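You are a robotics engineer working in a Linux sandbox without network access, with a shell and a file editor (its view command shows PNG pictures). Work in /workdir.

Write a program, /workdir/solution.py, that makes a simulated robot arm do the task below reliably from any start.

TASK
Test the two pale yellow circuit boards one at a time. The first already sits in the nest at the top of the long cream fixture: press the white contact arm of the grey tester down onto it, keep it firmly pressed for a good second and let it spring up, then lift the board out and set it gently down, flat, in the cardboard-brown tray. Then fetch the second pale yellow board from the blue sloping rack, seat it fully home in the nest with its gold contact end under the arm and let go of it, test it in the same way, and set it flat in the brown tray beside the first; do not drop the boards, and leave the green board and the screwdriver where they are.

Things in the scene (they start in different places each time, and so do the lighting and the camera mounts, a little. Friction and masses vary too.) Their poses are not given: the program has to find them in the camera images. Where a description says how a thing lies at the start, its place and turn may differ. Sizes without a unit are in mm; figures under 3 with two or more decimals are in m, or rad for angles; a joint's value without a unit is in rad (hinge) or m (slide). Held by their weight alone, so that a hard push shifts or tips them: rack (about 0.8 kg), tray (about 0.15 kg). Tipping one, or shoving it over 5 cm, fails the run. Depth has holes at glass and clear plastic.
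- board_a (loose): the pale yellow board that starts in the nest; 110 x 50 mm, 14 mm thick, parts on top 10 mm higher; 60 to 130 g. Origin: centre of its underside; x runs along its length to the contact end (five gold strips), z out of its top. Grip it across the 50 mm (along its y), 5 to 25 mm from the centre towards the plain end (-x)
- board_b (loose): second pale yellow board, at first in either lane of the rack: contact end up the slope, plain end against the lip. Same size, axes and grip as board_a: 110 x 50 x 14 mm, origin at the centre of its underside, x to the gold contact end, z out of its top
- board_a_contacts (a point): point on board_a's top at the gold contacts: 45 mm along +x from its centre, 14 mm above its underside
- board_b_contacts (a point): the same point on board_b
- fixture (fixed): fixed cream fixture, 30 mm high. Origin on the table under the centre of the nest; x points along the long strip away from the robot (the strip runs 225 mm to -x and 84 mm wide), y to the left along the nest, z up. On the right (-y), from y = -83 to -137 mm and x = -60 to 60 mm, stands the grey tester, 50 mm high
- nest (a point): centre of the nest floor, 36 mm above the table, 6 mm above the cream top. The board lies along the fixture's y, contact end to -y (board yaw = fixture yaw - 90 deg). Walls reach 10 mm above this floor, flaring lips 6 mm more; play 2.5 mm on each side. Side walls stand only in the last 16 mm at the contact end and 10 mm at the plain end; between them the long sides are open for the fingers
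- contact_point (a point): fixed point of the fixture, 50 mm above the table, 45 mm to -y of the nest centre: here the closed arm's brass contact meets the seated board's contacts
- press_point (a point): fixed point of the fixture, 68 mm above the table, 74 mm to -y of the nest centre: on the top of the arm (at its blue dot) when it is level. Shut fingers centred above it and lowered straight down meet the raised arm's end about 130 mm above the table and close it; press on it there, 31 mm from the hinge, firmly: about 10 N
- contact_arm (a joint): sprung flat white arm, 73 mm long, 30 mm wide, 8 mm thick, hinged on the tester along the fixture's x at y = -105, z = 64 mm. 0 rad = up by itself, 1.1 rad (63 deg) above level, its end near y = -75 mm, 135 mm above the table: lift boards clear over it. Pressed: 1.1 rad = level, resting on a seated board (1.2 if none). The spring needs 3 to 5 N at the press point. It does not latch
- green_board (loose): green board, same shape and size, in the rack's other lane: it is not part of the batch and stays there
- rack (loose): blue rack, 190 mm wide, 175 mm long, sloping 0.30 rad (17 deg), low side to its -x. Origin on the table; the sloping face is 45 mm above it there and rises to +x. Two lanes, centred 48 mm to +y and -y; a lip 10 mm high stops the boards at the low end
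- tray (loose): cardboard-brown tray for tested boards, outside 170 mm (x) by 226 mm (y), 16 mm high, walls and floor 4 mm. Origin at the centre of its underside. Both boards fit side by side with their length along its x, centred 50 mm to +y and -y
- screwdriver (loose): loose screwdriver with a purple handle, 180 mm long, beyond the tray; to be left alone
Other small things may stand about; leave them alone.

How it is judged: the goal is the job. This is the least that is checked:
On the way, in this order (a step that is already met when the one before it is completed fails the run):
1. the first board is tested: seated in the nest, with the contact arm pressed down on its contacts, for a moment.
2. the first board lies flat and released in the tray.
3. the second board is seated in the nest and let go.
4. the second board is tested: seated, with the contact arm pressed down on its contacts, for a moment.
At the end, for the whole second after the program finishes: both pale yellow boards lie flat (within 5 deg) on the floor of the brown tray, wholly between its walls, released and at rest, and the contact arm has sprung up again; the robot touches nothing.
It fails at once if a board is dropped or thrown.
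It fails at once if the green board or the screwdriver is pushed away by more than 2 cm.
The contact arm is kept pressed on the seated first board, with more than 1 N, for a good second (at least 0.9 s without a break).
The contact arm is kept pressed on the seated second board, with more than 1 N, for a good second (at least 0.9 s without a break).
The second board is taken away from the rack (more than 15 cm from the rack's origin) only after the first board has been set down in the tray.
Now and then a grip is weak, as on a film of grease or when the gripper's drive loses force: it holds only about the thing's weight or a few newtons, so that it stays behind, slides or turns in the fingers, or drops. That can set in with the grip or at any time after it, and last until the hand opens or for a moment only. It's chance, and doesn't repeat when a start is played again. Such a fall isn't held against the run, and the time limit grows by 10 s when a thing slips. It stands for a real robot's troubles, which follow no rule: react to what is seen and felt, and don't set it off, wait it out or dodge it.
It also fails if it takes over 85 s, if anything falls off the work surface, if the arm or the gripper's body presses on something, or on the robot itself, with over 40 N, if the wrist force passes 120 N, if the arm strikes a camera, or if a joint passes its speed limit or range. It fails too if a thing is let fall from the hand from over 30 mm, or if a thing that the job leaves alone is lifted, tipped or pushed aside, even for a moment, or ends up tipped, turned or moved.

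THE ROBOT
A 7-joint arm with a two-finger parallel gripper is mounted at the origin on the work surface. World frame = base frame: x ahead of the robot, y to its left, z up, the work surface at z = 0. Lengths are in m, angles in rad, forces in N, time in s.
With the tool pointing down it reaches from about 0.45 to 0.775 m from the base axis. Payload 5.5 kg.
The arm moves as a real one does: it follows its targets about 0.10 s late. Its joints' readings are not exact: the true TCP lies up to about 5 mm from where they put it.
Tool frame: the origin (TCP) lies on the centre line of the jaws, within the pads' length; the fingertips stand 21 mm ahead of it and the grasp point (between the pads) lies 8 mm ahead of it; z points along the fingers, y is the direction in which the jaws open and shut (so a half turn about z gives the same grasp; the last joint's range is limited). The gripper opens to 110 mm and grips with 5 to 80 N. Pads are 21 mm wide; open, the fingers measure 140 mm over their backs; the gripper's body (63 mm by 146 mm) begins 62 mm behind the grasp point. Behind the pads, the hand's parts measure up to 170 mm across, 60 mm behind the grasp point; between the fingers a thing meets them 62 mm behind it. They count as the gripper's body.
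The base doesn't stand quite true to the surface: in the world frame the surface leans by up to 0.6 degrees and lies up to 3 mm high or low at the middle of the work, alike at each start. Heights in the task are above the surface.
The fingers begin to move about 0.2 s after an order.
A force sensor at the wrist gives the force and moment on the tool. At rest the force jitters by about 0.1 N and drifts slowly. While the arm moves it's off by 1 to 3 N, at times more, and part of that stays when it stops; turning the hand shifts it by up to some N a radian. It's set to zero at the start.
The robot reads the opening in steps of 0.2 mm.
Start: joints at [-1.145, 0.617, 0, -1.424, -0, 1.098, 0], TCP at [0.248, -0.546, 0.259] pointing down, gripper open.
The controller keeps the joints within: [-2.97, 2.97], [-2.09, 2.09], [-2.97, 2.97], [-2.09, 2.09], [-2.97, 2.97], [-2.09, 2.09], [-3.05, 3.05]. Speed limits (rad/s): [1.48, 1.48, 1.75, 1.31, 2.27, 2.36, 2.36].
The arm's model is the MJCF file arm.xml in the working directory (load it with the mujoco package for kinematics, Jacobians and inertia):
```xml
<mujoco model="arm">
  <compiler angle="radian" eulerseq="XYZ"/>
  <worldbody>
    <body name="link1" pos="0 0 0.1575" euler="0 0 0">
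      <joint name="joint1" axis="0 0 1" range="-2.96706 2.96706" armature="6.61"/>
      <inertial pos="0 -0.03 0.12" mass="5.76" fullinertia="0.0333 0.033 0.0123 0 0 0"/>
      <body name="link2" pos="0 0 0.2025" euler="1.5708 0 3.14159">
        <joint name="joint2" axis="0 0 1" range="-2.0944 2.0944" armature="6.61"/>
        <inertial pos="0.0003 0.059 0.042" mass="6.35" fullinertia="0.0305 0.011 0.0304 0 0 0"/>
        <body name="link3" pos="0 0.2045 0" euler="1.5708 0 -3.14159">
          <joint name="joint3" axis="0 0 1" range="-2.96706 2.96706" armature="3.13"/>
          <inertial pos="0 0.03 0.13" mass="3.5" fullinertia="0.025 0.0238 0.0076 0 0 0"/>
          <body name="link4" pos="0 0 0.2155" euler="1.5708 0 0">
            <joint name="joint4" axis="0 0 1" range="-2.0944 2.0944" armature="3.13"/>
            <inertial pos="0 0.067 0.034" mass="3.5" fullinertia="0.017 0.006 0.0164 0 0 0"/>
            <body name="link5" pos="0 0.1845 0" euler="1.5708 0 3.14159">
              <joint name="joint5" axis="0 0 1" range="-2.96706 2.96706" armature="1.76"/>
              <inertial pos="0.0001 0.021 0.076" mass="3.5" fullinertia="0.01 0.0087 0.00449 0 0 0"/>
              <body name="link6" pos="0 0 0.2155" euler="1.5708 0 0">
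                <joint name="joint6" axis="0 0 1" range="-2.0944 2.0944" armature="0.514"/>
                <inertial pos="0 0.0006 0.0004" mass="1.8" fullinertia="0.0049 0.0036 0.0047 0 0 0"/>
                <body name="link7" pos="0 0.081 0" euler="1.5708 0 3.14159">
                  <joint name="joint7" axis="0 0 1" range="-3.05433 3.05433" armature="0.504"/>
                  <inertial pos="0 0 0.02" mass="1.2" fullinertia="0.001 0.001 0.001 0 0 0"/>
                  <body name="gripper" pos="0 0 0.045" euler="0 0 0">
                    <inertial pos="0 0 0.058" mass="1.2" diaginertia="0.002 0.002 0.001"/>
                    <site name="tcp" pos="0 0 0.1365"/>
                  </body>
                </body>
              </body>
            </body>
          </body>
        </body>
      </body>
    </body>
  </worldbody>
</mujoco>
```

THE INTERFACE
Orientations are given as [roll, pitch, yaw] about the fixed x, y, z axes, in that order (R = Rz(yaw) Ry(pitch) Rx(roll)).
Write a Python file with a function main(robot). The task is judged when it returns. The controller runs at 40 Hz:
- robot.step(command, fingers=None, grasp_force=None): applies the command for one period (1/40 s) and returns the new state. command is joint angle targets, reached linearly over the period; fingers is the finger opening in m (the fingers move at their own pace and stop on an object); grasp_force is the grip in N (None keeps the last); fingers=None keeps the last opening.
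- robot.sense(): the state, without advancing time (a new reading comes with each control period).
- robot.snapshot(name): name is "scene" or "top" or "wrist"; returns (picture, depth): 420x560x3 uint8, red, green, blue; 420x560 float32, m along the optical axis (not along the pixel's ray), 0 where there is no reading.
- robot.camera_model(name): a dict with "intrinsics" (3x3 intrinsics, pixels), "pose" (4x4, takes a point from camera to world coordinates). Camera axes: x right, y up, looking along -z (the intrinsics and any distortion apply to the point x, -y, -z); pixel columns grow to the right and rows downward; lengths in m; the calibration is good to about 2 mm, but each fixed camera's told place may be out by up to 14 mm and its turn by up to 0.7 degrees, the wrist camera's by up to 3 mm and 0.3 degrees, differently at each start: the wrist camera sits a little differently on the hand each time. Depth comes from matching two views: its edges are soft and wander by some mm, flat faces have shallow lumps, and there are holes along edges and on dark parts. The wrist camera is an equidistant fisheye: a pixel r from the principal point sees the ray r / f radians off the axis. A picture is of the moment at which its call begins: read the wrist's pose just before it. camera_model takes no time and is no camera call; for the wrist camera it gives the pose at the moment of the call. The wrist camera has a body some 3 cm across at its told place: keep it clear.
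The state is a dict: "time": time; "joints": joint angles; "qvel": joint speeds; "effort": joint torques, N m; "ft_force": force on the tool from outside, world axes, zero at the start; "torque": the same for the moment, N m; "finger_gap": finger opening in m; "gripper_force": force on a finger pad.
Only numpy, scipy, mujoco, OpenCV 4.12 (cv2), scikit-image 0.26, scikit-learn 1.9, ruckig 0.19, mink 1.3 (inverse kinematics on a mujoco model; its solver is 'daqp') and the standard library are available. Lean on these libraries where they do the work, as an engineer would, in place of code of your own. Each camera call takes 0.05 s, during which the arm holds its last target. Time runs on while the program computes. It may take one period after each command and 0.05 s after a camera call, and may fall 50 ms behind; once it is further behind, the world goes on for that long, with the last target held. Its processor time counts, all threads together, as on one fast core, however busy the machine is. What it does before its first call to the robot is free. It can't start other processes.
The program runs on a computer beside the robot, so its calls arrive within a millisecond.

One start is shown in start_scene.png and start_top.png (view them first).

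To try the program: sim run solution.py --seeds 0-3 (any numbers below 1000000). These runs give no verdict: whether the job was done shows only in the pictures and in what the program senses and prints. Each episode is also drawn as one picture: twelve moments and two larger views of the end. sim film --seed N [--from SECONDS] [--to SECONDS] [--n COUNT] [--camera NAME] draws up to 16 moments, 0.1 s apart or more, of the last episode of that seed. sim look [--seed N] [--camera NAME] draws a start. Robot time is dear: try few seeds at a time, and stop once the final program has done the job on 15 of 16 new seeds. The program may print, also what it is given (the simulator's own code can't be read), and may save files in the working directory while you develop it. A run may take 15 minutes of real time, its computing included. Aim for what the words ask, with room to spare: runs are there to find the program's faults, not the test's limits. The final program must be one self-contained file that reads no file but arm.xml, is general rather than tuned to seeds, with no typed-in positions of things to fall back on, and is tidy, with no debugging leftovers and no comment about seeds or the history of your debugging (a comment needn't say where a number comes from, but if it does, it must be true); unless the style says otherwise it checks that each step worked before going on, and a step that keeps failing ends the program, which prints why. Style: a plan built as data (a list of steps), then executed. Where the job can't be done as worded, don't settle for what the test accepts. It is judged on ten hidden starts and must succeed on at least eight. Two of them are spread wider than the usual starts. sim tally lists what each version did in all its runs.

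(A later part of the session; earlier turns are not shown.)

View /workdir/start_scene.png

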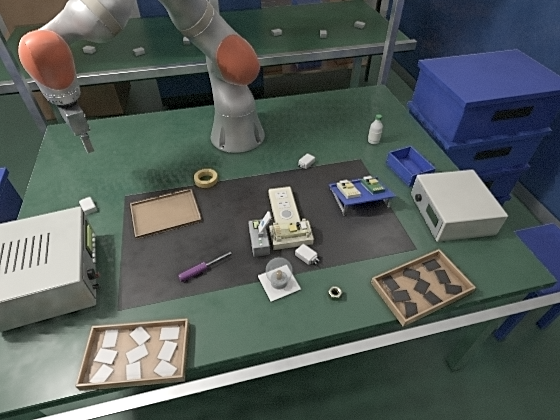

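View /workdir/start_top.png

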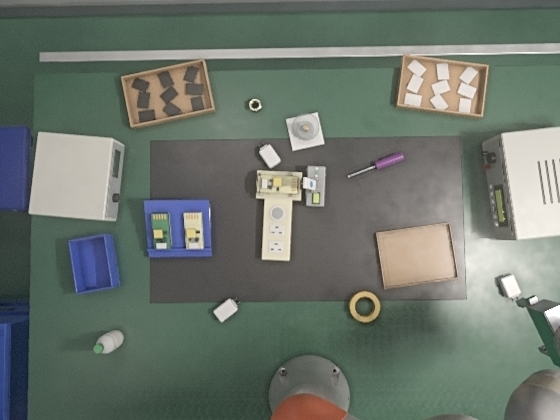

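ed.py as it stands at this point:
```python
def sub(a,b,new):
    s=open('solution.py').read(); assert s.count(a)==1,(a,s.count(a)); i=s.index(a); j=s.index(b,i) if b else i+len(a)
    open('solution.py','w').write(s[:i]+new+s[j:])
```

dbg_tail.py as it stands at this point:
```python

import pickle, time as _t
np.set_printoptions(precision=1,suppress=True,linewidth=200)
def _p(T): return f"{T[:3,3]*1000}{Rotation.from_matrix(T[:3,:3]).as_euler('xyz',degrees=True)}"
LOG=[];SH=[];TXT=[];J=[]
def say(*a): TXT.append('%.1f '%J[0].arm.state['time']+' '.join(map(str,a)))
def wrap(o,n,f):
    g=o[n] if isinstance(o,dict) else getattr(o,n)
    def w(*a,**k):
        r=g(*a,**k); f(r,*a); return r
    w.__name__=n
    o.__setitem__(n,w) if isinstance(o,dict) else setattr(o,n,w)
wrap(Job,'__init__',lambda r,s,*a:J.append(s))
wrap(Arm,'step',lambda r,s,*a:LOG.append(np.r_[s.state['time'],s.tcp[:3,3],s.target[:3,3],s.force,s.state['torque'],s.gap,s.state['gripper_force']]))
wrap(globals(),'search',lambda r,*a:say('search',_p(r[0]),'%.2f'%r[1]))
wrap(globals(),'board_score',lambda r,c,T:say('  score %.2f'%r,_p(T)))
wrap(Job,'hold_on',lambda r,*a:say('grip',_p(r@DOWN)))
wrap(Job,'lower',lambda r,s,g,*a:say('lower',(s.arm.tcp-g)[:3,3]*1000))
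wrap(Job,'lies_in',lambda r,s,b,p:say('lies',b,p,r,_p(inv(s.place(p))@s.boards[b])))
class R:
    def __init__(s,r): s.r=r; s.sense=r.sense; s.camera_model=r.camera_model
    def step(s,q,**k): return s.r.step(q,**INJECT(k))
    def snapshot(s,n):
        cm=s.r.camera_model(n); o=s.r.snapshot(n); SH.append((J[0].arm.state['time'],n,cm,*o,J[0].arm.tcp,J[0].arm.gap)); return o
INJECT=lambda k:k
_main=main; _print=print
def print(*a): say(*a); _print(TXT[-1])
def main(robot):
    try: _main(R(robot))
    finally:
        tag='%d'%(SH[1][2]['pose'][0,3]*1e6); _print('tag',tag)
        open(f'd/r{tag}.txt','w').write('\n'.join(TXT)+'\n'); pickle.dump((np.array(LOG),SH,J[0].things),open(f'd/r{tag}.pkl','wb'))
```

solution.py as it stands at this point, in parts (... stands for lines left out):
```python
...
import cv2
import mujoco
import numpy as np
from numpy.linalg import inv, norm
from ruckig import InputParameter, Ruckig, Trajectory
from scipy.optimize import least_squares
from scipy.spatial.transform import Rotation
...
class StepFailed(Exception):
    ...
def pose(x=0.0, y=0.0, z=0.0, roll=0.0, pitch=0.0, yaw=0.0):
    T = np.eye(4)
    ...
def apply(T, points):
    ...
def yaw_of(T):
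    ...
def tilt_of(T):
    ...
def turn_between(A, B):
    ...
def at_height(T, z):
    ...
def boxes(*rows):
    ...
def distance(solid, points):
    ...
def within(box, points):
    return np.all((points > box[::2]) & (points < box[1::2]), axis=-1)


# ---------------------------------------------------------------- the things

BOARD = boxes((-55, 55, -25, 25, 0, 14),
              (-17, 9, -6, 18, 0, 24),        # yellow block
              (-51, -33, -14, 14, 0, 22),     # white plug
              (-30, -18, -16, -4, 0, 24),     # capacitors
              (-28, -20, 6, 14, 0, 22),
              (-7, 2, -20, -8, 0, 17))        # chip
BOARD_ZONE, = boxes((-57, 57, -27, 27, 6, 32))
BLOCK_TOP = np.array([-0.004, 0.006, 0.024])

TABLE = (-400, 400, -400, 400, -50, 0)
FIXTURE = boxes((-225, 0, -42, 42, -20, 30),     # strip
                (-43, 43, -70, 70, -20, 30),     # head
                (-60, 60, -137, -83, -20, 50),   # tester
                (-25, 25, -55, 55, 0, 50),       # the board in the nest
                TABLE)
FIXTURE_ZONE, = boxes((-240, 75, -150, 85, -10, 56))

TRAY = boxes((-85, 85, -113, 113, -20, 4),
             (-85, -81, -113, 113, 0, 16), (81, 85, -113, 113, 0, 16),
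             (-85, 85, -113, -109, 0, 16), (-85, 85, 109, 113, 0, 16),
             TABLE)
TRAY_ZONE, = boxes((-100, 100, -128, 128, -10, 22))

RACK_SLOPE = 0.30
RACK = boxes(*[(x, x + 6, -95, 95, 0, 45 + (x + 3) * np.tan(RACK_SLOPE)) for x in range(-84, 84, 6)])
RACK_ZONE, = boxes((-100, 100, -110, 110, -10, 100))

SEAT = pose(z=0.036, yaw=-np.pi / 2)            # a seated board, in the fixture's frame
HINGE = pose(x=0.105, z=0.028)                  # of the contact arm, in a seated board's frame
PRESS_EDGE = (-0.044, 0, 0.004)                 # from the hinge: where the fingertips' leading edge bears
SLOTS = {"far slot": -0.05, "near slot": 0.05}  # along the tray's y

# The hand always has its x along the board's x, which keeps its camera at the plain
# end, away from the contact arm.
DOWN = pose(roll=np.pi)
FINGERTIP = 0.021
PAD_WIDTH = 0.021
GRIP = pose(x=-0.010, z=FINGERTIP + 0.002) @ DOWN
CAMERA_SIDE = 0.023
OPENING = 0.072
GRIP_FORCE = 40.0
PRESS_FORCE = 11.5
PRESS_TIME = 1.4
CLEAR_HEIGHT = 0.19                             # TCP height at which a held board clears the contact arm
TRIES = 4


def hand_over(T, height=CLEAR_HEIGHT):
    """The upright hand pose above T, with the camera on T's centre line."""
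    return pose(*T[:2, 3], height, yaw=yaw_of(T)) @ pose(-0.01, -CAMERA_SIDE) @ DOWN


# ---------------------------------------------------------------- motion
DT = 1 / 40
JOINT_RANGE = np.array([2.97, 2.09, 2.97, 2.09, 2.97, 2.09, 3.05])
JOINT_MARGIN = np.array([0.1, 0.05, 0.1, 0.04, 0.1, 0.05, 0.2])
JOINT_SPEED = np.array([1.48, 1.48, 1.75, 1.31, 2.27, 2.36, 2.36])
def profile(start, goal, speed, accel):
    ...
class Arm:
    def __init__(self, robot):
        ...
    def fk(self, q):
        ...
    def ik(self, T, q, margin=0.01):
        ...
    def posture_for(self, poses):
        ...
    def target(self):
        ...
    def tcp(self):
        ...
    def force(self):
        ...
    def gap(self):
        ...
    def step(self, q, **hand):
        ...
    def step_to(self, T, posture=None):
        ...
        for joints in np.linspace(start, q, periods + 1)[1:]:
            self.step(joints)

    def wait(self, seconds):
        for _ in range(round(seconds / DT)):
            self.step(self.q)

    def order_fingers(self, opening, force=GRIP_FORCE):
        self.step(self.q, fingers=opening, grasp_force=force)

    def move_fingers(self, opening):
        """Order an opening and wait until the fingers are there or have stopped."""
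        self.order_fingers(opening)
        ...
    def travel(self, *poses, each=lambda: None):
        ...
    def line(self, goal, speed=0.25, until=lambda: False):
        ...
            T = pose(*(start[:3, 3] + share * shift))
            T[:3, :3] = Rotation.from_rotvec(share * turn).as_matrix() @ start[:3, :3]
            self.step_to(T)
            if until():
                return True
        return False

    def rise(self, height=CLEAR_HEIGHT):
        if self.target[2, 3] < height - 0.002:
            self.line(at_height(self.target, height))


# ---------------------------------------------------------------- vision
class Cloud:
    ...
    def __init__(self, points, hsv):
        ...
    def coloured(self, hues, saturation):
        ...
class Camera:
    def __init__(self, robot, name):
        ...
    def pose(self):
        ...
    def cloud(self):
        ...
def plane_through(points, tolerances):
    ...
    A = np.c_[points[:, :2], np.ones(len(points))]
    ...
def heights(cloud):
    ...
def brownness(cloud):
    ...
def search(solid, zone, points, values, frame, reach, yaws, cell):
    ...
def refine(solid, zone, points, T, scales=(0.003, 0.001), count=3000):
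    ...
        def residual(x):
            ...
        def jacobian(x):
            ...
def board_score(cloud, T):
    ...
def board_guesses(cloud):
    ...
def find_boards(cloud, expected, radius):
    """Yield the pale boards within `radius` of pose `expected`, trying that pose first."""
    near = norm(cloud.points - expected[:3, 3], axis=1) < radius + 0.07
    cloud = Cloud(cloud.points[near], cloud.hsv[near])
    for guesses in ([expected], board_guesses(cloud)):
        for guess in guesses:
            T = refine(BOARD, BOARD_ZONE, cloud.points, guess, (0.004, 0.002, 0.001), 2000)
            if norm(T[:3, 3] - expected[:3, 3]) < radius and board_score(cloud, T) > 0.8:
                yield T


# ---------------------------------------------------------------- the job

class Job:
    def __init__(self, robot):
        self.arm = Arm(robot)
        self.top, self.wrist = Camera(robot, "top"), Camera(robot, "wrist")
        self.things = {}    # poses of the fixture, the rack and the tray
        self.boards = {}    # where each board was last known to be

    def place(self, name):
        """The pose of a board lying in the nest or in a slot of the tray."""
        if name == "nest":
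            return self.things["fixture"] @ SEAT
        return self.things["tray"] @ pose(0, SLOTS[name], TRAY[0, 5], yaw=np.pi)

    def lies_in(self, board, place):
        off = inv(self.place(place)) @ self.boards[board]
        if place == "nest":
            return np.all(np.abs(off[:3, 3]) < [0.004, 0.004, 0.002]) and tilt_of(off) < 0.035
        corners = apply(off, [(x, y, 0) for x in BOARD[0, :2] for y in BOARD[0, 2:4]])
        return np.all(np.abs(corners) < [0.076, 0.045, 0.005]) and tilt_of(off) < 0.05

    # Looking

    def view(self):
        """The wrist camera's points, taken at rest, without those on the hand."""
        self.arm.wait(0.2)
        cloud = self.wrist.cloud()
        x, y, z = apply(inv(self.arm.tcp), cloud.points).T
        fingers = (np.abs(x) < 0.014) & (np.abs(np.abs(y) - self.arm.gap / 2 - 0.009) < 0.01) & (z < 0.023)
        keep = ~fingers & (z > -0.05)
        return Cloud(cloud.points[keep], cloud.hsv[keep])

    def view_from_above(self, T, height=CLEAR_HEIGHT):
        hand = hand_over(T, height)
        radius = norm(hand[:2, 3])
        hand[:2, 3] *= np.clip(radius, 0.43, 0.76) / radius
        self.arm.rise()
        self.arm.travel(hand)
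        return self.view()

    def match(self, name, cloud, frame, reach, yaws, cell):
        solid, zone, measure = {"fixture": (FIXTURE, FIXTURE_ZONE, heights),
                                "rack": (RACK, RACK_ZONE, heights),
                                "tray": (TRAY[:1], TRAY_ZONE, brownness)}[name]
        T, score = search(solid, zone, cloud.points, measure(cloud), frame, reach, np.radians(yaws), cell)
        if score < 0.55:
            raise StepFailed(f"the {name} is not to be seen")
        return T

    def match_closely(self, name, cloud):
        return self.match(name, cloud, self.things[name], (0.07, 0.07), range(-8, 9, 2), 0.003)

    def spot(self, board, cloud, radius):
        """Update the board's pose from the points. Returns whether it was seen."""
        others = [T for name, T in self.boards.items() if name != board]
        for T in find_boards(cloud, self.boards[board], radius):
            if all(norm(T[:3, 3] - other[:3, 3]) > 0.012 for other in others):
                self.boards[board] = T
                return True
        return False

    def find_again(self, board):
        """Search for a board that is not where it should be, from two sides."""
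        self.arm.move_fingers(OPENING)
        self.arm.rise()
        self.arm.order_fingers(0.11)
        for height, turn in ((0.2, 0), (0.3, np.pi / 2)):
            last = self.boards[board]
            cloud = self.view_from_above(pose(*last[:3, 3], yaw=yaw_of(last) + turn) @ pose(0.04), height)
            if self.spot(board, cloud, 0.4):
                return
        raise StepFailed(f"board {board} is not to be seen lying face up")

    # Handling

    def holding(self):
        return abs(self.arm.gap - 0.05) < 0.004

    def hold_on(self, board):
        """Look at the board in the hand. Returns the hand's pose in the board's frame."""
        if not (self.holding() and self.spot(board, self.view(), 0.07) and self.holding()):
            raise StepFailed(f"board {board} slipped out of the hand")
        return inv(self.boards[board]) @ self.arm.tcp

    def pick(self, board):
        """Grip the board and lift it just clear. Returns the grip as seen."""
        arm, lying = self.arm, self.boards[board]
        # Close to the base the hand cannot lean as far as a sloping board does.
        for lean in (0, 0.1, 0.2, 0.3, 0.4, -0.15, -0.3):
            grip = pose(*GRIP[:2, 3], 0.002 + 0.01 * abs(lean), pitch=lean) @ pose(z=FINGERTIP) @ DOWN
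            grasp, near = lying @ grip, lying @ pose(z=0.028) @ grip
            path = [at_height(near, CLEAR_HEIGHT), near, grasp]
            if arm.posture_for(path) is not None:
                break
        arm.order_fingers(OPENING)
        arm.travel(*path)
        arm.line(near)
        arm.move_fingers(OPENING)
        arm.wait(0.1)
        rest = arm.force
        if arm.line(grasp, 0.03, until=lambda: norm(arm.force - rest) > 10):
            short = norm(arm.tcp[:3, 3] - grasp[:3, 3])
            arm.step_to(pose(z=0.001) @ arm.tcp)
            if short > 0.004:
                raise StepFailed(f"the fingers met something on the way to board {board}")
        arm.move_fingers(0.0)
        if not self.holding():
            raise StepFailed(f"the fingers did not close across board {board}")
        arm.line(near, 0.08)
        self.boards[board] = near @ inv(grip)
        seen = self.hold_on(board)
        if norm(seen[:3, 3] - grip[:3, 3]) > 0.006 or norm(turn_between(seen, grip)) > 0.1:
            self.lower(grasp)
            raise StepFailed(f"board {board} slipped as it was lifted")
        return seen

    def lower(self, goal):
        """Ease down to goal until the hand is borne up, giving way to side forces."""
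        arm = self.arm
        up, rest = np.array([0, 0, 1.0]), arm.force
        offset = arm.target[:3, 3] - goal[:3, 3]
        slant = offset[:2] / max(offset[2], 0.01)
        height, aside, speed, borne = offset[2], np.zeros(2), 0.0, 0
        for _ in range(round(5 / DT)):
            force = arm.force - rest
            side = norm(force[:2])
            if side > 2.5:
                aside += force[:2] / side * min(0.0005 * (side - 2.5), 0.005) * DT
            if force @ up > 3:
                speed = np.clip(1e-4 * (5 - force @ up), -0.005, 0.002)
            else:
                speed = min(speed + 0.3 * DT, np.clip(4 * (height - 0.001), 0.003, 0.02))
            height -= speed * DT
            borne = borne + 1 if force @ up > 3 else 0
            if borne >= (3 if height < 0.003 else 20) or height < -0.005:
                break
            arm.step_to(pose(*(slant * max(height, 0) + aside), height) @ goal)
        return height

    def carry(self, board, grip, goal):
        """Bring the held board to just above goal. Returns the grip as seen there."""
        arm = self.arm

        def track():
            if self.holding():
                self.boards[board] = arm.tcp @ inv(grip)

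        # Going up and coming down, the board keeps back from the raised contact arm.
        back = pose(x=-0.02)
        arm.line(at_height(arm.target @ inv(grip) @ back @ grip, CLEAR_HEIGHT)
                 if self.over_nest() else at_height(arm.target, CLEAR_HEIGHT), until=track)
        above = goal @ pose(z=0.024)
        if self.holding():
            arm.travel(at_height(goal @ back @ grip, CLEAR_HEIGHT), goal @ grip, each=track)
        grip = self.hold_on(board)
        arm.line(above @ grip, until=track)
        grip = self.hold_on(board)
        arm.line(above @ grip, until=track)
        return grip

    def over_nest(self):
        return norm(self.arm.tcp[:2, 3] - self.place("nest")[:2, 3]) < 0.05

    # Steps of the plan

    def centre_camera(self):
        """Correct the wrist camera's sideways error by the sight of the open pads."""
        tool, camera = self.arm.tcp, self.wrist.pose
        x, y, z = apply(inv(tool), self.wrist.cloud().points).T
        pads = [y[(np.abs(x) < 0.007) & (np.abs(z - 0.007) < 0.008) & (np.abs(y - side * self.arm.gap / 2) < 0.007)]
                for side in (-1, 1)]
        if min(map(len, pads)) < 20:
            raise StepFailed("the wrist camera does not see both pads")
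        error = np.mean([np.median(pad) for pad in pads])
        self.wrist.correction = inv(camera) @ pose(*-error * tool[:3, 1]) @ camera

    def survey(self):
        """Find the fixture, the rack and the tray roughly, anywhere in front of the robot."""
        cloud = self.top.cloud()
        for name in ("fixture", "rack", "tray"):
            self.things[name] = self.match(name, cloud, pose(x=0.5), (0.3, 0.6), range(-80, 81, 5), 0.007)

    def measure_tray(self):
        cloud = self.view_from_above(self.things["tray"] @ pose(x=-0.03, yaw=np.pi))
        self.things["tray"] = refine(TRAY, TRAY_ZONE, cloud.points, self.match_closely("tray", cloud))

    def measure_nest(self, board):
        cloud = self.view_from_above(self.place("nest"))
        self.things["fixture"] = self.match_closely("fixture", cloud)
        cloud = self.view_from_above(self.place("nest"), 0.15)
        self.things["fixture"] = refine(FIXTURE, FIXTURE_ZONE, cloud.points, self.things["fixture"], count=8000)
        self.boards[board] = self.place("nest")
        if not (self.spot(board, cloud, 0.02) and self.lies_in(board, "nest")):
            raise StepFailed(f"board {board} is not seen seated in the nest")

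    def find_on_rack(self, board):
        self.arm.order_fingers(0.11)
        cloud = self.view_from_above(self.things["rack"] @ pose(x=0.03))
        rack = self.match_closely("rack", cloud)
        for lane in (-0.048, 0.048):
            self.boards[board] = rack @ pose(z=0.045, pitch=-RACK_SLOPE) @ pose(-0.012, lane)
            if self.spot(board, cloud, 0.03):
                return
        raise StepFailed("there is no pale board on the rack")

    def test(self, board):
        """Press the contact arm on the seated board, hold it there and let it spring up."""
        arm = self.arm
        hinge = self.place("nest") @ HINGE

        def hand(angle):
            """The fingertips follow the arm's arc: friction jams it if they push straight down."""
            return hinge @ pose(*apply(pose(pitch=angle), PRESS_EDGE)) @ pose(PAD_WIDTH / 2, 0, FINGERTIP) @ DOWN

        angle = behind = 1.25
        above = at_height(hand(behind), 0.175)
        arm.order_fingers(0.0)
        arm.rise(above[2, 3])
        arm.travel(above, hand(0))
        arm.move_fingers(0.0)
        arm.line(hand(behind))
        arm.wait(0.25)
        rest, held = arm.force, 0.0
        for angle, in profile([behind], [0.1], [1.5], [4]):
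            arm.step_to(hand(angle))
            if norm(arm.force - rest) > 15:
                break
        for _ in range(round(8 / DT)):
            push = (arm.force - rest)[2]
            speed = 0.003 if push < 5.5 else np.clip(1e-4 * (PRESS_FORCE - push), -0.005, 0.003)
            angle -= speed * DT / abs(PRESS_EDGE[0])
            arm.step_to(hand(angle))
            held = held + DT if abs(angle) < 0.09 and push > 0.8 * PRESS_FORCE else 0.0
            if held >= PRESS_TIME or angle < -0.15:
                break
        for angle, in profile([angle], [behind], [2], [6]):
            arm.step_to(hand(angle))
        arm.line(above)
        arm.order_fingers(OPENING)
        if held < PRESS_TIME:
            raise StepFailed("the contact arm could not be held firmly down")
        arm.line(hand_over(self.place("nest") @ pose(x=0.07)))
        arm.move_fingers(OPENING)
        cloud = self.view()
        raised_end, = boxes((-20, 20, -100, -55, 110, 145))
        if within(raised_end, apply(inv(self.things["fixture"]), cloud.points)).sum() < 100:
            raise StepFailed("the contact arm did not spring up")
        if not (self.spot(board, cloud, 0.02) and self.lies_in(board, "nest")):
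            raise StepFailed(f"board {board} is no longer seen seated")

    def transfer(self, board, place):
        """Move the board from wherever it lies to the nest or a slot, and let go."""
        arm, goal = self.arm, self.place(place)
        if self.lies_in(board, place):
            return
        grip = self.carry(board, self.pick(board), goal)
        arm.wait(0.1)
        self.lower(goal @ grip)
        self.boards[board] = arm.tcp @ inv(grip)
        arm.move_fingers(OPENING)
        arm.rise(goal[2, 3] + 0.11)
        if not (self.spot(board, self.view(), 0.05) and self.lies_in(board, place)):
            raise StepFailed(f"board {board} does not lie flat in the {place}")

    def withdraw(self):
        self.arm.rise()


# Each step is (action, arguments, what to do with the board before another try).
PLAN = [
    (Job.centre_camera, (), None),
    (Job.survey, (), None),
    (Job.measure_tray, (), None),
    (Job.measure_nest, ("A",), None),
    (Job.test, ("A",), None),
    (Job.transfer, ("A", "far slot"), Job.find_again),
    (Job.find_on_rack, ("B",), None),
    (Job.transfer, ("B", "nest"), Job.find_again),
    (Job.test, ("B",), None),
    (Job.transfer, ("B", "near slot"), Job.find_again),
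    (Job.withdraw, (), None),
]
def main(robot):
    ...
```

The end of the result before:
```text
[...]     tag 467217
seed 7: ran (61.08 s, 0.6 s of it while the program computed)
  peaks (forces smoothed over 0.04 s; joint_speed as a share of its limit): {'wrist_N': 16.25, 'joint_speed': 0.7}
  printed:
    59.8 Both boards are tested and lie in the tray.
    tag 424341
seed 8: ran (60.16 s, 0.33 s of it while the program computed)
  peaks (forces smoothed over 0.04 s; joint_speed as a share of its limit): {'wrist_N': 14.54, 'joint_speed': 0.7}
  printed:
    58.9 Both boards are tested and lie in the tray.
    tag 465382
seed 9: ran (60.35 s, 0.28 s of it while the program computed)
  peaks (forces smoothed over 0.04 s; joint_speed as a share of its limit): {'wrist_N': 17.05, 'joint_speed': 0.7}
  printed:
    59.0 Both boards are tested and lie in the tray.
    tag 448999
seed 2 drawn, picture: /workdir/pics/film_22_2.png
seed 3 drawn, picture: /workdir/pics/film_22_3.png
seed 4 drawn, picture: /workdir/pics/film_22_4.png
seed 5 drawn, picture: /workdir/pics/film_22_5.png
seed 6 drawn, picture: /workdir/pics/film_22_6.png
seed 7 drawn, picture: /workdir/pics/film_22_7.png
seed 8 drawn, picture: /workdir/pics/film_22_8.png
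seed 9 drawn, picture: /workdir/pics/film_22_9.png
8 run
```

```bash
cd /workdir; cat > st.py <<'E'
import pickle,glob,re,sys,os,numpy as np
np.set_printoptions(precision=1,suppress=True,linewidth=200)
for f in sorted(glob.glob('d/r*.pkl'),key=os.path.getmtime)[-int(sys.argv[1]):]:
    L,SH,th=pickle.load(open(f,'rb'));t=open(f[:-3]+'txt').read().splitlines()
    g=np.array([[float(x) for x in re.findall(r'-?\d+\.\d*(?:e.\d+)?',l)][1:] for l in t if ' grip [' in l])
    held=abs(L[:,13]-.0497)<.0008
    print(f[3:-4],'srch',[l.split()[-1] for l in t if 'search' in l],'minscore',min(l.split()[2] for l in t if 'score' in l and ' 0.00' not in l),'grip',abs(g-[-10,0,23,0,0,0]).max(0),'weak',(held&(L[:,14]<30)).sum(),'low',[l.split()[-1] for l in t if 'lower' in l],th['tray'][:2,3]*1000,th['rack'][:2,3]*1000)
E
python st.py 9
```

```text
429469 srch ['0.88', '0.89', '0.92', '0.90', '0.79', '0.77'] minscore 0.93 grip [2.2 0.5 1.  0.4 0.1 0.8] weak 0 low ['1.2]', '0.4]', '1.1]'] [ 569.1 -338. ] [381. 427.]
447822 srch ['0.89', '0.91', '0.95', '0.94', '0.80', '0.78'] minscore 0.93 grip [2.6 0.5 0.3 0.3 0.1 0.5] weak 0 low ['0.3]', '-0.2]', '0.3]'] [ 409.7 -412.5] [521. 245.]
443639 srch ['0.88', '0.91', '0.92', '0.92', '0.80', '0.77'] minscore 0.93 grip [4.2 0.5 1.6 0.3 0.4 1.1] weak 0 low ['0.]', '-0.4]', '0.1]'] [ 463.7 -222.9] [409. 413.]
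432166 srch ['0.88', '0.90', '0.94', '0.95', '0.81', '0.77'] minscore 0.93 grip [3.4 0.6 1.  0.5 0.2 1.2] weak 0 low ['2.5]', '0.]', '2.3]'] [ 455.3 -366.8] [493. 336.]
459926 srch ['0.91', '0.89', '0.91', '0.92', '0.79', '0.74'] minscore 0.93 grip [3.6 0.7 0.6 0.3 0.2 0.7] weak 0 low ['0.8]', '-0.2]', '0.2]'] [ 384.7 -407.2] [612. 238.]
467217 srch ['0.89', '0.91', '0.93', '0.94', '0.79', '0.75'] minscore 0.93 grip [3.6 0.5 0.9 0.3 0.1 0.9] weak 0 low ['1.2]', '0.2]', '0.8]'] [ 485.1 -396.6] [486. 301.]
448999 srch ['0.91', '0.89', '0.91', '0.92', '0.82', '0.79'] minscore 0.93 grip [2.2 0.4 2.2 0.5 0.3 0.9] weak 10 low ['0.2]', '-0.2]', '0.2]'] [ 387.5 -262.5] [514. 364.]
424341 srch ['0.90', '0.90', '0.95', '0.92', '0.81', '0.76'] minscore 0.93 grip [3.8 0.8 0.7 0.1 0.1 0.9] weak 0 low ['0.6]', '-0.2]', '0.5]'] [ 412.8 -361. ] [584. 301.]
465382 srch ['0.90', '0.91', '0.96', '0.84', '0.80', '0.76'] minscore 0.93 grip [ 2.5  0.6  1.5  0.3 11.4  0.9] weak 0 low ['0.9]', '-0.1]', '0.9]'] [ 366.9 -373.7] [430. 273.]
```

```bash
cd /workdir; python - <<'E'
from ed import sub
sub('SLOTS = {','\n','SLOTS = (-0.035, 0.05)                          # along the tray's y')
sub('GRIP = pose(','GRIP_FORCE','''GRIP_SPOTS = (-0.008, -0.016, -0.024)           # along the board, in order of preference
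CAMERA_SIDE = 0.023
FULL_OPENING, OPENING, NARROW_OPENING = 0.11, 0.072, 0.06
''')
sub('TRIES = 4\n',None,'MAX_LEAN = 0.5                                  # of the hand, when it sets a board down\nTRIES = 4\n')
sub('def hand_over(',None,'''def grip_at(x=GRIP_SPOTS[0], z=0.002, lean=0.0):
    """The hand's pose in a board's frame, with the fingertips z above its underside."""
    return pose(x, 0, z + abs(lean) * PAD_WIDTH / 2, pitch=lean) @ pose(z=FINGERTIP) @ DOWN


def obstruction(points, hand, opening):
    """How many of the points lie in the way of the hand as it comes down to this pose."""
    x, y, z = apply(inv(hand), points).T
    fingers = (np.abs(x) < 0.013) & (np.abs(np.abs(y) - opening / 2 - 0.008) < 0.009) & (z < FINGERTIP - 0.001)
    body = (np.abs(x) < 0.034) & (np.abs(y) < 0.078) & (z < -0.05)
    return np.sum(fingers | body)


def hand_over(''')
sub('    def rise(self',None,'''    def recoil(self):
        """Stop at once: the arm lags, so its target must first jump back behind it."""
        here = np.array(self.state["joints"])
        self.step(here + np.clip(here - self.q, -0.01, 0.01))
        self.wait(2 * DT)
        self.step(here)

    def rise(self''')
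sub('        self.boards = {}','    # Looking','''        self.boards = {}    # where each board was last known to be
        self.cloud = None   # the wrist camera's last view

    @property
    def seat(self):
        return self.things["fixture"] @ SEAT

    def others(self, board):
        return [T for name, T in self.boards.items() if name != board]

    def corners_in_tray(self, T):
        return apply(inv(self.things["tray"]) @ T, [(x, y, 0) for x in BOARD[0, :2] for y in BOARD[0, 2:4]])

    def room(self, slot, T):
        """The distance from a slot's centre line to the board at T."""
        y = self.corners_in_tray(T)[:, 1] - slot
        return max(y.min(), -y.max())

    def goal(self, board, place):
        """The board's pose in the nest or in the freer slot of the tray."""
        if place == "nest":
            return self.seat
        slot = max(SLOTS, key=lambda y: sum(self.room(y, T) for T in self.others(board)))
        return self.things["tray"] @ pose(0, slot, TRAY[0, 5], yaw=np.pi)

    def lies_in(self, board, place):
        T = self.boards[board]
        off = inv(self.goal(board, place)) @ T
        if place == "nest":
            return np.all(np.abs(off[:3, 3]) < [0.006, 0.005, 0.0025]) and tilt_of(off) < 0.035
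        inside = within(TRAY_FLOOR, self.corners_in_tray(T)).all()
        leaves_room = bool(self.others(board)) or any(self.room(y, T) > 0.05 for y in SLOTS)
        return inside and leaves_room and tilt_of(off) < 0.05

''')
sub('TRAY_ZONE, =',None,'TRAY_FLOOR, = boxes((-85, 85, -113, 113, -3, 11))\nTRAY_ZONE, =')
sub('        return Cloud(cloud.points[keep], cloud.hsv[keep])',None,'        self.cloud = Cloud(cloud.points[keep], cloud.hsv[keep])\n        return self.cloud')
sub('        others = [T for name','    # Steps of the plan','''        for T in find_boards(cloud, self.boards[board], radius):
            if all(norm(T[:3, 3] - other[:3, 3]) > 0.012 for other in self.others(board)):
                self.boards[board] = T
                return True
        return False

    # Handling

    def holding(self):
        return 0.01 < self.arm.gap < 0.056

    def see_grip(self, board):
        """The hand's pose in the held board's frame, or None if no held board is seen."""
        if self.holding() and self.spot(board, self.view(), 0.07) and self.holding():
            return inv(self.boards[board]) @ self.arm.tcp
        return None

    def choose_grip(self, lying):
        """The grip, opening and path for a board that are in reach and least obstructed."""
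        points = self.cloud.points[norm(self.cloud.points[:, :2] - lying[:2, 3], axis=1) < 0.15]
        options = [(x, z, opening) for z in (0.002, 0.005, 0.008) for x in GRIP_SPOTS
                   for opening in (OPENING, NARROW_OPENING)]
        # Close to the base the hand cannot lean as far as a sloping board does.
        for lean in (0, 0.1, 0.2, 0.3, -0.15, -0.3):
            x, z, opening = min(options, key=lambda o: obstruction(points, lying @ grip_at(*o[:2], lean), o[2]) // 25)
            grip = grip_at(x, z, lean)
            near = lying @ pose(z=0.028) @ grip
            path = [at_height(near, max(CLEAR_HEIGHT, near[2, 3])), near, lying @ grip]
            if self.arm.posture_for(path) is not None:
                return grip, opening, path
        raise StepFailed("the board is out of the arm's reach")

    def pick(self, board):
        """Grip the board and lift it just clear. Returns the grip as seen."""
        arm = self.arm
        grip, opening, (high, near, grasp) = self.choose_grip(self.boards[board])
        arm.order_fingers(opening)
        arm.rise()
        arm.travel(high, near, grasp)
        arm.line(near)
        arm.move_fingers(opening)
        arm.wait(0.1)
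        rest = arm.force
        if arm.line(grasp, 0.03, until=lambda: norm(arm.force - rest) > 6):
            arm.recoil()
            arm.line(arm.target @ pose(z=-0.0015))
            if norm(arm.target[:3, 3] - grasp[:3, 3]) > 0.007:
                raise StepFailed(f"the fingers met something on the way to board {board}")
        arm.move_fingers(0.0)
        if abs(arm.gap - 2 * BOARD[0, 3]) > 0.004:
            arm.move_fingers(opening)
            raise StepFailed(f"the fingers did not close across board {board}")
        arm.line(near, 0.08, until=lambda: self.lost(board, grip))
        seen = self.see_grip(board)
        if seen is None or norm(seen[:3, 3] - grip[:3, 3]) > 0.007 or norm(turn_between(seen, grip)) > 0.15:
            arm.order_fingers(0.0, PIVOT_FORCE)
            self.set_down(grasp)
            raise StepFailed(f"board {board} slipped as it was lifted")
        return seen

    def lost(self, board, grip):
        """Whether the board has left the hand; until then, keep track of where it is."""
        if self.holding():
            self.boards[board] = self.arm.tcp @ inv(grip)
        return not self.holding()

    def carry(self, board, grip, goal):
        """Bring the held board to just above goal. Returns the grip as seen there."""
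        arm = self.arm

        def lost():
            return self.lost(board, grip)

        # Going up and coming down, the board keeps back from the raised contact arm.
        back = pose(x=-0.02)
        in_nest = norm(arm.tcp[:2, 3] - self.seat[:2, 3]) < 0.05
        if not arm.line(at_height(arm.target @ back if in_nest else arm.target, CLEAR_HEIGHT), until=lost):
            arm.travel(at_height(goal @ back @ grip, CLEAR_HEIGHT), goal @ grip, each=lost)
        for height, speed in ((0.035, 0.25), (0.02, 0.06)):
            grip = self.see_grip(board)
            if grip is None or tilt_of(grip @ DOWN) > MAX_LEAN:
                raise StepFailed(f"board {board} slipped on the way")
            if arm.line(goal @ pose(z=height) @ grip, speed, until=lost):
                arm.recoil()
                raise StepFailed(f"board {board} slipped on the way down")
        return grip

    def set_down(self, goal):
        """Ease the hand down to goal, giving way to side forces, and let go once the board is borne."""
        arm = self.arm
        arm.wait(0.15)
        rest, offset = arm.force, arm.target[:3, 3] - goal[:3, 3]
        slant = offset[:2] / max(offset[2], 0.01)
        height, aside, speed, borne = offset[2], np.zeros(2), 0.0, 0
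        for _ in range(round(5 / DT)):
            force = arm.force - rest
            side = norm(force[:2])
            if side > 2.5:
                aside += force[:2] / side * min(0.0005 * (side - 2.5), 0.005) * DT
            if force[2] > 3:
                if speed > 0.006:
                    arm.recoil()
                    height = arm.target[2, 3] - goal[2, 3]
                speed, borne = np.clip(FORCE_GAIN * (8 - force[2]), -0.005, 0.002), borne + 1
            else:
                speed, borne = min(speed + 0.1 * DT, np.clip(4 * (height - 0.0015), 0.003, 0.02)), 0
            height -= speed * DT
            if borne >= (3 if height < 0.004 else 20) or height < -0.005 or not self.holding():
                break
            arm.step_to(pose(*(slant * max(height, 0) + aside), height) @ goal)
        arm.move_fingers(NARROW_OPENING)

    def lay_down(self, board):
        """Stand a board that has swung in the fingers on its end in the tray, and swing it flat."""
        arm, flat, grip = self.arm, self.goal(board, "tray"), grip_at()
        pivot = pose(GRIP_SPOTS[0], 0, 0.008)
        arm.rise()
        arm.travel(at_height(flat @ grip, CLEAR_HEIGHT), flat @ grip)
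        points = apply(grip @ inv(arm.tcp), self.view().points[::5])
        points = points[norm(points, axis=1) < 0.08]

        def swung(angle):
            return pivot @ pose(pitch=angle) @ inv(pivot)

        droop = max(np.radians(range(-90, 91, 5)),
                    key=lambda a: np.sum(np.abs(distance(BOARD, apply(inv(swung(a)), points))) < 0.004))
        end = np.array([np.sign(droop) * BOARD[0, 1], 0, 0])

        def hand(angle):
            return flat @ pose(*(end - apply(swung(angle), end))) @ grip

        def blocked():
            return not self.holding() or norm(arm.force - rest) > 10

        rest = arm.force
        if not arm.line(pose(z=0.025) @ hand(droop), until=blocked):
            arm.order_fingers(0.0, PIVOT_FORCE)
            for share in (1, 0.7, 0.4, 0):
                if arm.line(pose(z=0.005) @ hand(share * droop), 0.04, until=blocked):
                    break
        arm.recoil()
        self.set_down(at_height(arm.target, hand(0)[2, 3]))

    # Recoveries

    def find_again(self, board):
        """Free the hand and search, from two sides, for a board that is not where it should be."""
        if self.holding():
            self.lay_down(board)
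            self.boards[board] = self.goal(board, "tray")
        self.arm.rise()
        self.arm.order_fingers(FULL_OPENING)
        last = self.boards[board]
        for height, turn in ((CLEAR_HEIGHT, 0), (0.3, np.pi / 2)):
            cloud = self.view_from_above(pose(*last[:3, 3], yaw=yaw_of(last) + turn) @ pose(0.05), height)
            if self.spot(board, cloud, 0.4):
                if norm(self.boards[board][:2, 3] - last[:2, 3]) > 0.05:
                    self.spot(board, self.view_from_above(self.boards[board] @ pose(0.05)), 0.05)
                return
        raise StepFailed(f"board {board} is not to be seen lying face up")

    def reseat(self, board):
        self.find_again(board)
        self.transfer(board, "nest")

''')
sub('        """Move the board from wherever','        if not (self.spot(board, self.view(), 0.05)','''        """Move the board from wherever it lies to the nest or the tray, and let go."""
        if self.lies_in(board, place):
            return
        goal = self.goal(board, place)
        grip = self.carry(board, self.pick(board), goal)
        self.set_down(goal @ grip)
        self.boards[board] = goal
        self.arm.rise(goal[2, 3] + 0.11)
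''')
sub('PRESS_FORCE = 11.5\n',None,'PIVOT_FORCE = 8.0                               # holds a board but lets it swing between the pads\nFORCE_GAIN = 1e-4                               # m/s for each N of error\nPRESS_FORCE = 11.0\n')
s=open('solution.py').read()
for a,b in [('self.place("nest")','self.seat'),('"far slot"','"tray"'),('"near slot"','"tray"'),('order_fingers(0.11)','order_fingers(FULL_OPENING)'),('1e-4 * (PRESS','FORCE_GAIN * (PRESS'),('(Job.test, ("A",), None)','(Job.test, ("A",), Job.reseat)'),('(Job.test, ("B",), None)','(Job.test, ("B",), Job.reseat)'),('self.things["rack"] @ pose(x=0.03)','self.things["rack"]')]: s=s.replace(a,b)
open('solution.py','w').write(s)
E
cat > inj.py <<'E'
# FAULTS: {grasp number: (seconds after closing, opening, duration)}
_S=dict(n=0,t=None,on=False,done=False)
def INJECT(k):
    a=J[0].arm; t=a.state['time']
    if k.get('fingers',0)>0.055: _S.update(t=None,on=False)
    elif _S['t'] is None and abs(a.gap-.0497)<.001 and a.state['gripper_force']>30 and _S.get('cmd')==0: _S.update(n=_S['n']+1,t=t,done=False)
    if 'fingers' in k: _S['cmd']=k['fingers']
    f=FAULTS.get(_S['n'])
    if f and _S['t'] is not None and not _S['done'] and t>_S['t']+f[0]:
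        if not _S['on']: print('INJECT',f)
        _S['on']=True
        if t>_S['t']+f[0]+f[2]: _S['done']=True; return dict(fingers=0.0,grasp_force=40)
        return dict(fingers=f[1],grasp_force=5)
    return k
E
inj(){ (cat solution.py dbg_tail.py inj.py; echo "FAULTS=$2") > dbgi.py; sim run dbgi.py --seeds $1-$1; }; inj 11 "{1:(0.05,.054,.7),3:(2.9,.056,.3)}"; inj 12 "{1:(2.1,.056,.3)}"; inj 13 "{1:(1.2,.0500,3)}"
```

```text
seed 11: ran (73.4 s, 0.38 s of it while the program computed)
  peaks (forces smoothed over 0.04 s; joint_speed as a share of its limit): {'wrist_N': 15.55, 'joint_speed': 0.7}
  printed:
    15.8 INJECT (0.05, 0.054, 0.7)
    16.4 transfer(A, far slot), try 1: board A slipped out of the hand
    39.1 INJECT (2.9, 0.056, 0.3)
    39.5 transfer(B, nest), try 1: board B slipped out of the hand
    72.1 Both boards are tested and lie in the tray.
    tag 436135
seed 11 drawn, picture: /workdir/pics/film_23_11.png
1 run
seed 12: ran (68.06 s, 0.43 s of it while the program computed)
  peaks (forces smoothed over 0.04 s; joint_speed as a share of its limit): {'wrist_N': 19.49, 'joint_speed': 0.7}
  printed:
    17.6 transfer(A, far slot), try 1: board A slipped out of the hand
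    66.8 Both boards are tested and lie in the tray.
    tag 449034
seed 12 drawn, picture: /workdir/pics/film_24_12.png
1 run
seed 13: ran (60.73 s, 0.38 s of it while the program computed)
  peaks (forces smoothed over 0.04 s; joint_speed as a share of its limit): {'wrist_N': 14.54, 'joint_speed': 0.7}
  printed:
    17.3 INJECT (1.2, 0.05, 3)
    59.4 Both boards are tested and lie in the tray.
    tag 467710
seed 13 drawn, picture: /workdir/pics/film_25_13.png
1 run
  File "<stdin>", line 2
    sub('SLOTS = {','\n','SLOTS = (-0.035, 0.05)                          # along the tray's y')
                                                                                              ^
SyntaxError: unterminated string literal (detected at line 2)
```

```bash
cd /workdir; cp solution.py v1.py; cat > e2.py <<'E'
from ed import sub
sub('SLOTS = {','\n',"SLOTS = (-0.035, 0.05)                          # along the tray's y")
sub('GRIP = pose(','GRIP_FORCE','''GRIP_SPOTS = (-0.008, -0.016, -0.024)           # along the board, in order of preference
CAMERA_SIDE = 0.023
FULL_OPENING, OPENING, NARROW_OPENING = 0.11, 0.072, 0.06
''')
sub('TRIES = 4\n',None,'MAX_LEAN = 0.5                                  # of the hand, when it sets a board down\nTRIES = 4\n')
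sub('def hand_over(',None,'''def grip_at(x=GRIP_SPOTS[0], z=0.002, lean=0.0):
    """The hand's pose in a board's frame, with the fingertips z above its underside."""
    return pose(x, 0, z + abs(lean) * PAD_WIDTH / 2, pitch=lean) @ pose(z=FINGERTIP) @ DOWN


def obstruction(points, hand, opening):
    """How many of the points lie in the way of the hand as it comes down to this pose."""
    x, y, z = apply(inv(hand), points).T
    fingers = (np.abs(x) < 0.013) & (np.abs(np.abs(y) - opening / 2 - 0.008) < 0.009) & (z < FINGERTIP - 0.001)
    body = (np.abs(x) < 0.034) & (np.abs(y) < 0.078) & (z < -0.05)
    return np.sum(fingers | body)


def hand_over(''')
sub('    def rise(self',None,'''    def recoil(self):
        """Stop at once: the arm lags, so its target must first jump back behind it."""
        here = np.array(self.state["joints"])
        self.step(here + np.clip(here - self.q, -0.01, 0.01))
        self.wait(2 * DT)
        self.step(here)

    def rise(self''')
sub('        self.boards = {}','    # Looking','''        self.boards = {}    # where each board was last known to be
        self.cloud = None   # the wrist camera's last view

    @property
    def seat(self):
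        return self.things["fixture"] @ SEAT

    def others(self, board):
        return [T for name, T in self.boards.items() if name != board]

    def corners_in_tray(self, T):
        return apply(inv(self.things["tray"]) @ T, [(x, y, 0) for x in BOARD[0, :2] for y in BOARD[0, 2:4]])

    def room(self, slot, T):
        """The distance from a slot's centre line to the board at T."""
        y = self.corners_in_tray(T)[:, 1] - slot
        return max(y.min(), -y.max())

    def goal(self, board, place):
        """The board's pose in the nest or in the freer slot of the tray."""
        if place == "nest":
            return self.seat
        slot = max(SLOTS, key=lambda y: sum(self.room(y, T) for T in self.others(board)))
        return self.things["tray"] @ pose(0, slot, TRAY[0, 5], yaw=np.pi)

    def lies_in(self, board, place):
        T = self.boards[board]
        off = inv(self.goal(board, place)) @ T
        if place == "nest":
            return np.all(np.abs(off[:3, 3]) < [0.006, 0.005, 0.0025]) and tilt_of(off) < 0.035
        inside = within(TRAY_FLOOR, self.corners_in_tray(T)).all()
        leaves_room = bool(self.others(board)) or any(self.room(y, T) > 0.05 for y in SLOTS)
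        return inside and leaves_room and tilt_of(off) < 0.05

''')
sub('TRAY_ZONE, =',None,'TRAY_FLOOR, = boxes((-85, 85, -113, 113, -3, 11))\nTRAY_ZONE, =')
sub('        return Cloud(cloud.points[keep], cloud.hsv[keep])',None,'        self.cloud = Cloud(cloud.points[keep], cloud.hsv[keep])\n        return self.cloud')
sub('        others = [T for name','    # Steps of the plan','''        for T in find_boards(cloud, self.boards[board], radius):
            if all(norm(T[:3, 3] - other[:3, 3]) > 0.012 for other in self.others(board)):
                self.boards[board] = T
                return True
        return False

    # Handling

    def holding(self):
        return 0.01 < self.arm.gap < 0.056

    def see_grip(self, board):
        """The hand's pose in the held board's frame, or None if no held board is seen."""
        if self.holding() and self.spot(board, self.view(), 0.07) and self.holding():
            return inv(self.boards[board]) @ self.arm.tcp
        return None

    def choose_grip(self, lying):
        """The grip, opening and path for a board that are in reach and least obstructed."""
        points = self.cloud.points[norm(self.cloud.points[:, :2] - lying[:2, 3], axis=1) < 0.15]
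        options = [(x, z, opening) for z in (0.002, 0.005, 0.008) for x in GRIP_SPOTS
                   for opening in (OPENING, NARROW_OPENING)]
        # Close to the base the hand cannot lean as far as a sloping board does.
        for lean in (0, 0.1, 0.2, 0.3, -0.15, -0.3):
            x, z, opening = min(options, key=lambda o: obstruction(points, lying @ grip_at(*o[:2], lean), o[2]) // 25)
            grip = grip_at(x, z, lean)
            near = lying @ pose(z=0.028) @ grip
            path = [at_height(near, max(CLEAR_HEIGHT, near[2, 3])), near, lying @ grip]
            if self.arm.posture_for(path) is not None:
                return grip, opening, path
        raise StepFailed("the board is out of the arm's reach")

    def pick(self, board):
        """Grip the board and lift it just clear. Returns the grip as seen."""
        arm = self.arm
        grip, opening, (high, near, grasp) = self.choose_grip(self.boards[board])
        arm.order_fingers(opening)
        arm.rise()
        arm.travel(high, near, grasp)
        arm.line(near)
        arm.move_fingers(opening)
        arm.wait(0.1)
        rest = arm.force
        if arm.line(grasp, 0.03, until=lambda: norm(arm.force - rest) > 6):
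            arm.recoil()
            arm.line(arm.target @ pose(z=-0.0015))
            if norm(arm.target[:3, 3] - grasp[:3, 3]) > 0.007:
                raise StepFailed(f"the fingers met something on the way to board {board}")
        arm.move_fingers(0.0)
        if abs(arm.gap - 2 * BOARD[0, 3]) > 0.004:
            arm.move_fingers(opening)
            raise StepFailed(f"the fingers did not close across board {board}")
        arm.line(near, 0.08, until=lambda: self.lost(board, grip))
        seen = self.see_grip(board)
        if seen is None or norm(seen[:3, 3] - grip[:3, 3]) > 0.007 or norm(turn_between(seen, grip)) > 0.15:
            arm.order_fingers(0.0, PIVOT_FORCE)
            self.set_down(grasp)
            raise StepFailed(f"board {board} slipped as it was lifted")
        return seen

    def lost(self, board, grip):
        """Whether the board has left the hand; until then, keep track of where it is."""
        if self.holding():
            self.boards[board] = self.arm.tcp @ inv(grip)
        return not self.holding()

    def carry(self, board, grip, goal):
        """Bring the held board to just above goal. Returns the grip as seen there."""
        arm = self.arm

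        def lost():
            return self.lost(board, grip)

        # Going up and coming down, the board keeps back from the raised contact arm.
        back = pose(x=-0.02)
        in_nest = norm(arm.tcp[:2, 3] - self.seat[:2, 3]) < 0.05
        if not arm.line(at_height(arm.target @ back if in_nest else arm.target, CLEAR_HEIGHT), until=lost):
            arm.travel(at_height(goal @ back @ grip, CLEAR_HEIGHT), goal @ grip, each=lost)
        for height, speed in ((0.035, 0.25), (0.02, 0.06)):
            grip = self.see_grip(board)
            if grip is None or tilt_of(grip @ DOWN) > MAX_LEAN:
                raise StepFailed(f"board {board} slipped on the way")
            if arm.line(goal @ pose(z=height) @ grip, speed, until=lost):
                arm.recoil()
                raise StepFailed(f"board {board} slipped on the way down")
        return grip

    def set_down(self, goal):
        """Ease the hand down to goal, giving way to side forces, and let go once the board is borne."""
        arm = self.arm
        arm.wait(0.15)
        rest, offset = arm.force, arm.target[:3, 3] - goal[:3, 3]
        slant = offset[:2] / max(offset[2], 0.01)
        height, aside, speed, borne = offset[2], np.zeros(2), 0.0, 0
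        for _ in range(round(5 / DT)):
            force = arm.force - rest
            side = norm(force[:2])
            if side > 2.5:
                aside += force[:2] / side * min(0.0005 * (side - 2.5), 0.005) * DT
            if force[2] > 3:
                if speed > 0.006:
                    arm.recoil()
                    height = arm.target[2, 3] - goal[2, 3]
                speed, borne = np.clip(FORCE_GAIN * (8 - force[2]), -0.005, 0.002), borne + 1
            else:
                speed, borne = min(speed + 0.1 * DT, np.clip(4 * (height - 0.0015), 0.003, 0.02)), 0
            height -= speed * DT
            if borne >= (3 if height < 0.004 else 20) or height < -0.005 or not self.holding():
                break
            arm.step_to(pose(*(slant * max(height, 0) + aside), height) @ goal)
        arm.move_fingers(NARROW_OPENING)

    def lay_down(self, board):
        """Stand a board that has swung in the fingers on its end in the tray, and swing it flat."""
        arm, flat, grip = self.arm, self.goal(board, "tray"), grip_at()
        pivot = pose(GRIP_SPOTS[0], 0, 0.008)
        arm.rise()
        arm.travel(at_height(flat @ grip, CLEAR_HEIGHT), flat @ grip)
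        points = apply(grip @ inv(arm.target), self.view().points[::5])
        points = points[norm(points, axis=1) < 0.08]

        def swung(angle):
            return pivot @ pose(pitch=angle) @ inv(pivot)

        droop = max(np.radians(range(-90, 91, 5)),
                    key=lambda a: np.sum(np.abs(distance(BOARD, apply(inv(swung(a)), points))) < 0.004))
        end = np.array([np.sign(droop) * BOARD[0, 1], 0, 0])

        def hand(angle):
            return flat @ pose(*(end - apply(swung(angle), end))) @ grip

        def blocked():
            return not self.holding() or norm(arm.force - rest) > 10

        rest = arm.force
        if not arm.line(pose(z=0.025) @ hand(droop), until=blocked):
            arm.order_fingers(0.0, PIVOT_FORCE)
            for share in (1, 0.7, 0.4, 0):
                if arm.line(pose(z=0.005) @ hand(share * droop), 0.04, until=blocked):
                    break
        arm.recoil()
        self.set_down(at_height(arm.target, hand(0)[2, 3]))

    # Recoveries

    def find_again(self, board):
        """Free the hand and search, from two sides, for a board that is not where it should be."""
        if self.holding():
            self.lay_down(board)
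            self.boards[board] = self.goal(board, "tray")
        self.arm.rise()
        self.arm.order_fingers(FULL_OPENING)
        last = self.boards[board]
        for height, turn in ((CLEAR_HEIGHT, 0), (0.3, np.pi / 2)):
            cloud = self.view_from_above(pose(*last[:3, 3], yaw=yaw_of(last) + turn) @ pose(0.05), height)
            if self.spot(board, cloud, 0.4):
                if norm(self.boards[board][:2, 3] - last[:2, 3]) > 0.05:
                    self.spot(board, self.view_from_above(self.boards[board] @ pose(0.05)), 0.05)
                return
        raise StepFailed(f"board {board} is not to be seen lying face up")

    def reseat(self, board):
        self.find_again(board)
        self.transfer(board, "nest")

''')
sub('        """Move the board from wherever','        if not (self.spot(board, self.view(), 0.05)','''        """Move the board from wherever it lies to the nest or the tray, and let go."""
        if self.lies_in(board, place):
            return
        goal = self.goal(board, place)
        grip = self.carry(board, self.pick(board), goal)
        self.set_down(goal @ grip)
        self.boards[board] = goal
        self.arm.rise(goal[2, 3] + 0.11)
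''')
sub('PRESS_FORCE = 11.5\n',None,'PIVOT_FORCE = 8.0                               # holds a board but lets it swing between the pads\nFORCE_GAIN = 1e-4                               # m/s for each N of error\nPRESS_FORCE = 11.0\n')
s=open('solution.py').read()
for a,b in [('self.place("nest")','self.seat'),('"far slot"','"tray"'),('"near slot"','"tray"'),('order_fingers(0.11)','order_fingers(FULL_OPENING)'),('1e-4 * (PRESS','FORCE_GAIN * (PRESS'),('(Job.test, ("A",), None)','(Job.test, ("A",), Job.reseat)'),('(Job.test, ("B",), None)','(Job.test, ("B",), Job.reseat)'),('self.things["rack"] @ pose(x=0.03)','self.things["rack"]')]: s=s.replace(a,b)
open('solution.py','w').write(s)
E
sed -i "s/wrap(Job,'lower'/wrap(Job,'choose_grip',lambda r,*a:say('choose',_p(r[0]@DOWN),r[1]))\nwrap(Job,'set_down'/" dbg_tail.py
cat > inj.sh <<'E'
(cat solution.py dbg_tail.py inj.py; echo "FAULTS=$2"; echo "$3") > dbgi.py; sim run dbgi.py --seeds $1-$1
E
python e2.py && bash inj.sh 14 "{1:(2.1,.058,.3)}" && bash inj.sh 15 "{1:(1.2,.0503,.15),2:(2.3,.058,.3)}"; grep -h choose $(ls -t d/r*.txt|head -2)
```

```text
seed 14: stopped at 0.00 s: the program stopped with an error, or used up its computing time (0.0 s)
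  peaks (forces smoothed over 0.04 s; joint_speed as a share of its limit): {'wrist_N': 0.0, 'joint_speed': 0.0}
  printed:
    Traceback (most recent call last):
      File "/workdir/dbgi.py", line 841, in <module>
        wrap(Job,'hold_on',lambda r,*a:say('grip',_p(r@DOWN)))
        ~~~~^^^^^^^^^^^^^^^^^^^^^^^^^^^^^^^^^^^^^^^^^^^^^^^^^^
      File "/workdir/dbgi.py", line 832, in wrap
        g=o[n] if isinstance(o,dict) else getattr(o,n)
                                          ~~~~~~~^^^^^
    AttributeError: type object 'Job' has no attribute 'hold_on'
1 run
seed 15: stopped at 0.00 s: the program stopped with an error, or used up its computing time (0.0 s)
  peaks (forces smoothed over 0.04 s; joint_speed as a share of its limit): {'wrist_N': 0.0, 'joint_speed': 0.0}
  printed:
    Traceback (most recent call last):
      File "/workdir/dbgi.py", line 841, in <module>
        wrap(Job,'hold_on',lambda r,*a:say('grip',_p(r@DOWN)))
        ~~~~^^^^^^^^^^^^^^^^^^^^^^^^^^^^^^^^^^^^^^^^^^^^^^^^^^
      File "/workdir/dbgi.py", line 832, in wrap
        g=o[n] if isinstance(o,dict) else getattr(o,n)
                                          ~~~~~~~^^^^^
    AttributeError: type object 'Job' has no attribute 'hold_on'
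1 run
```

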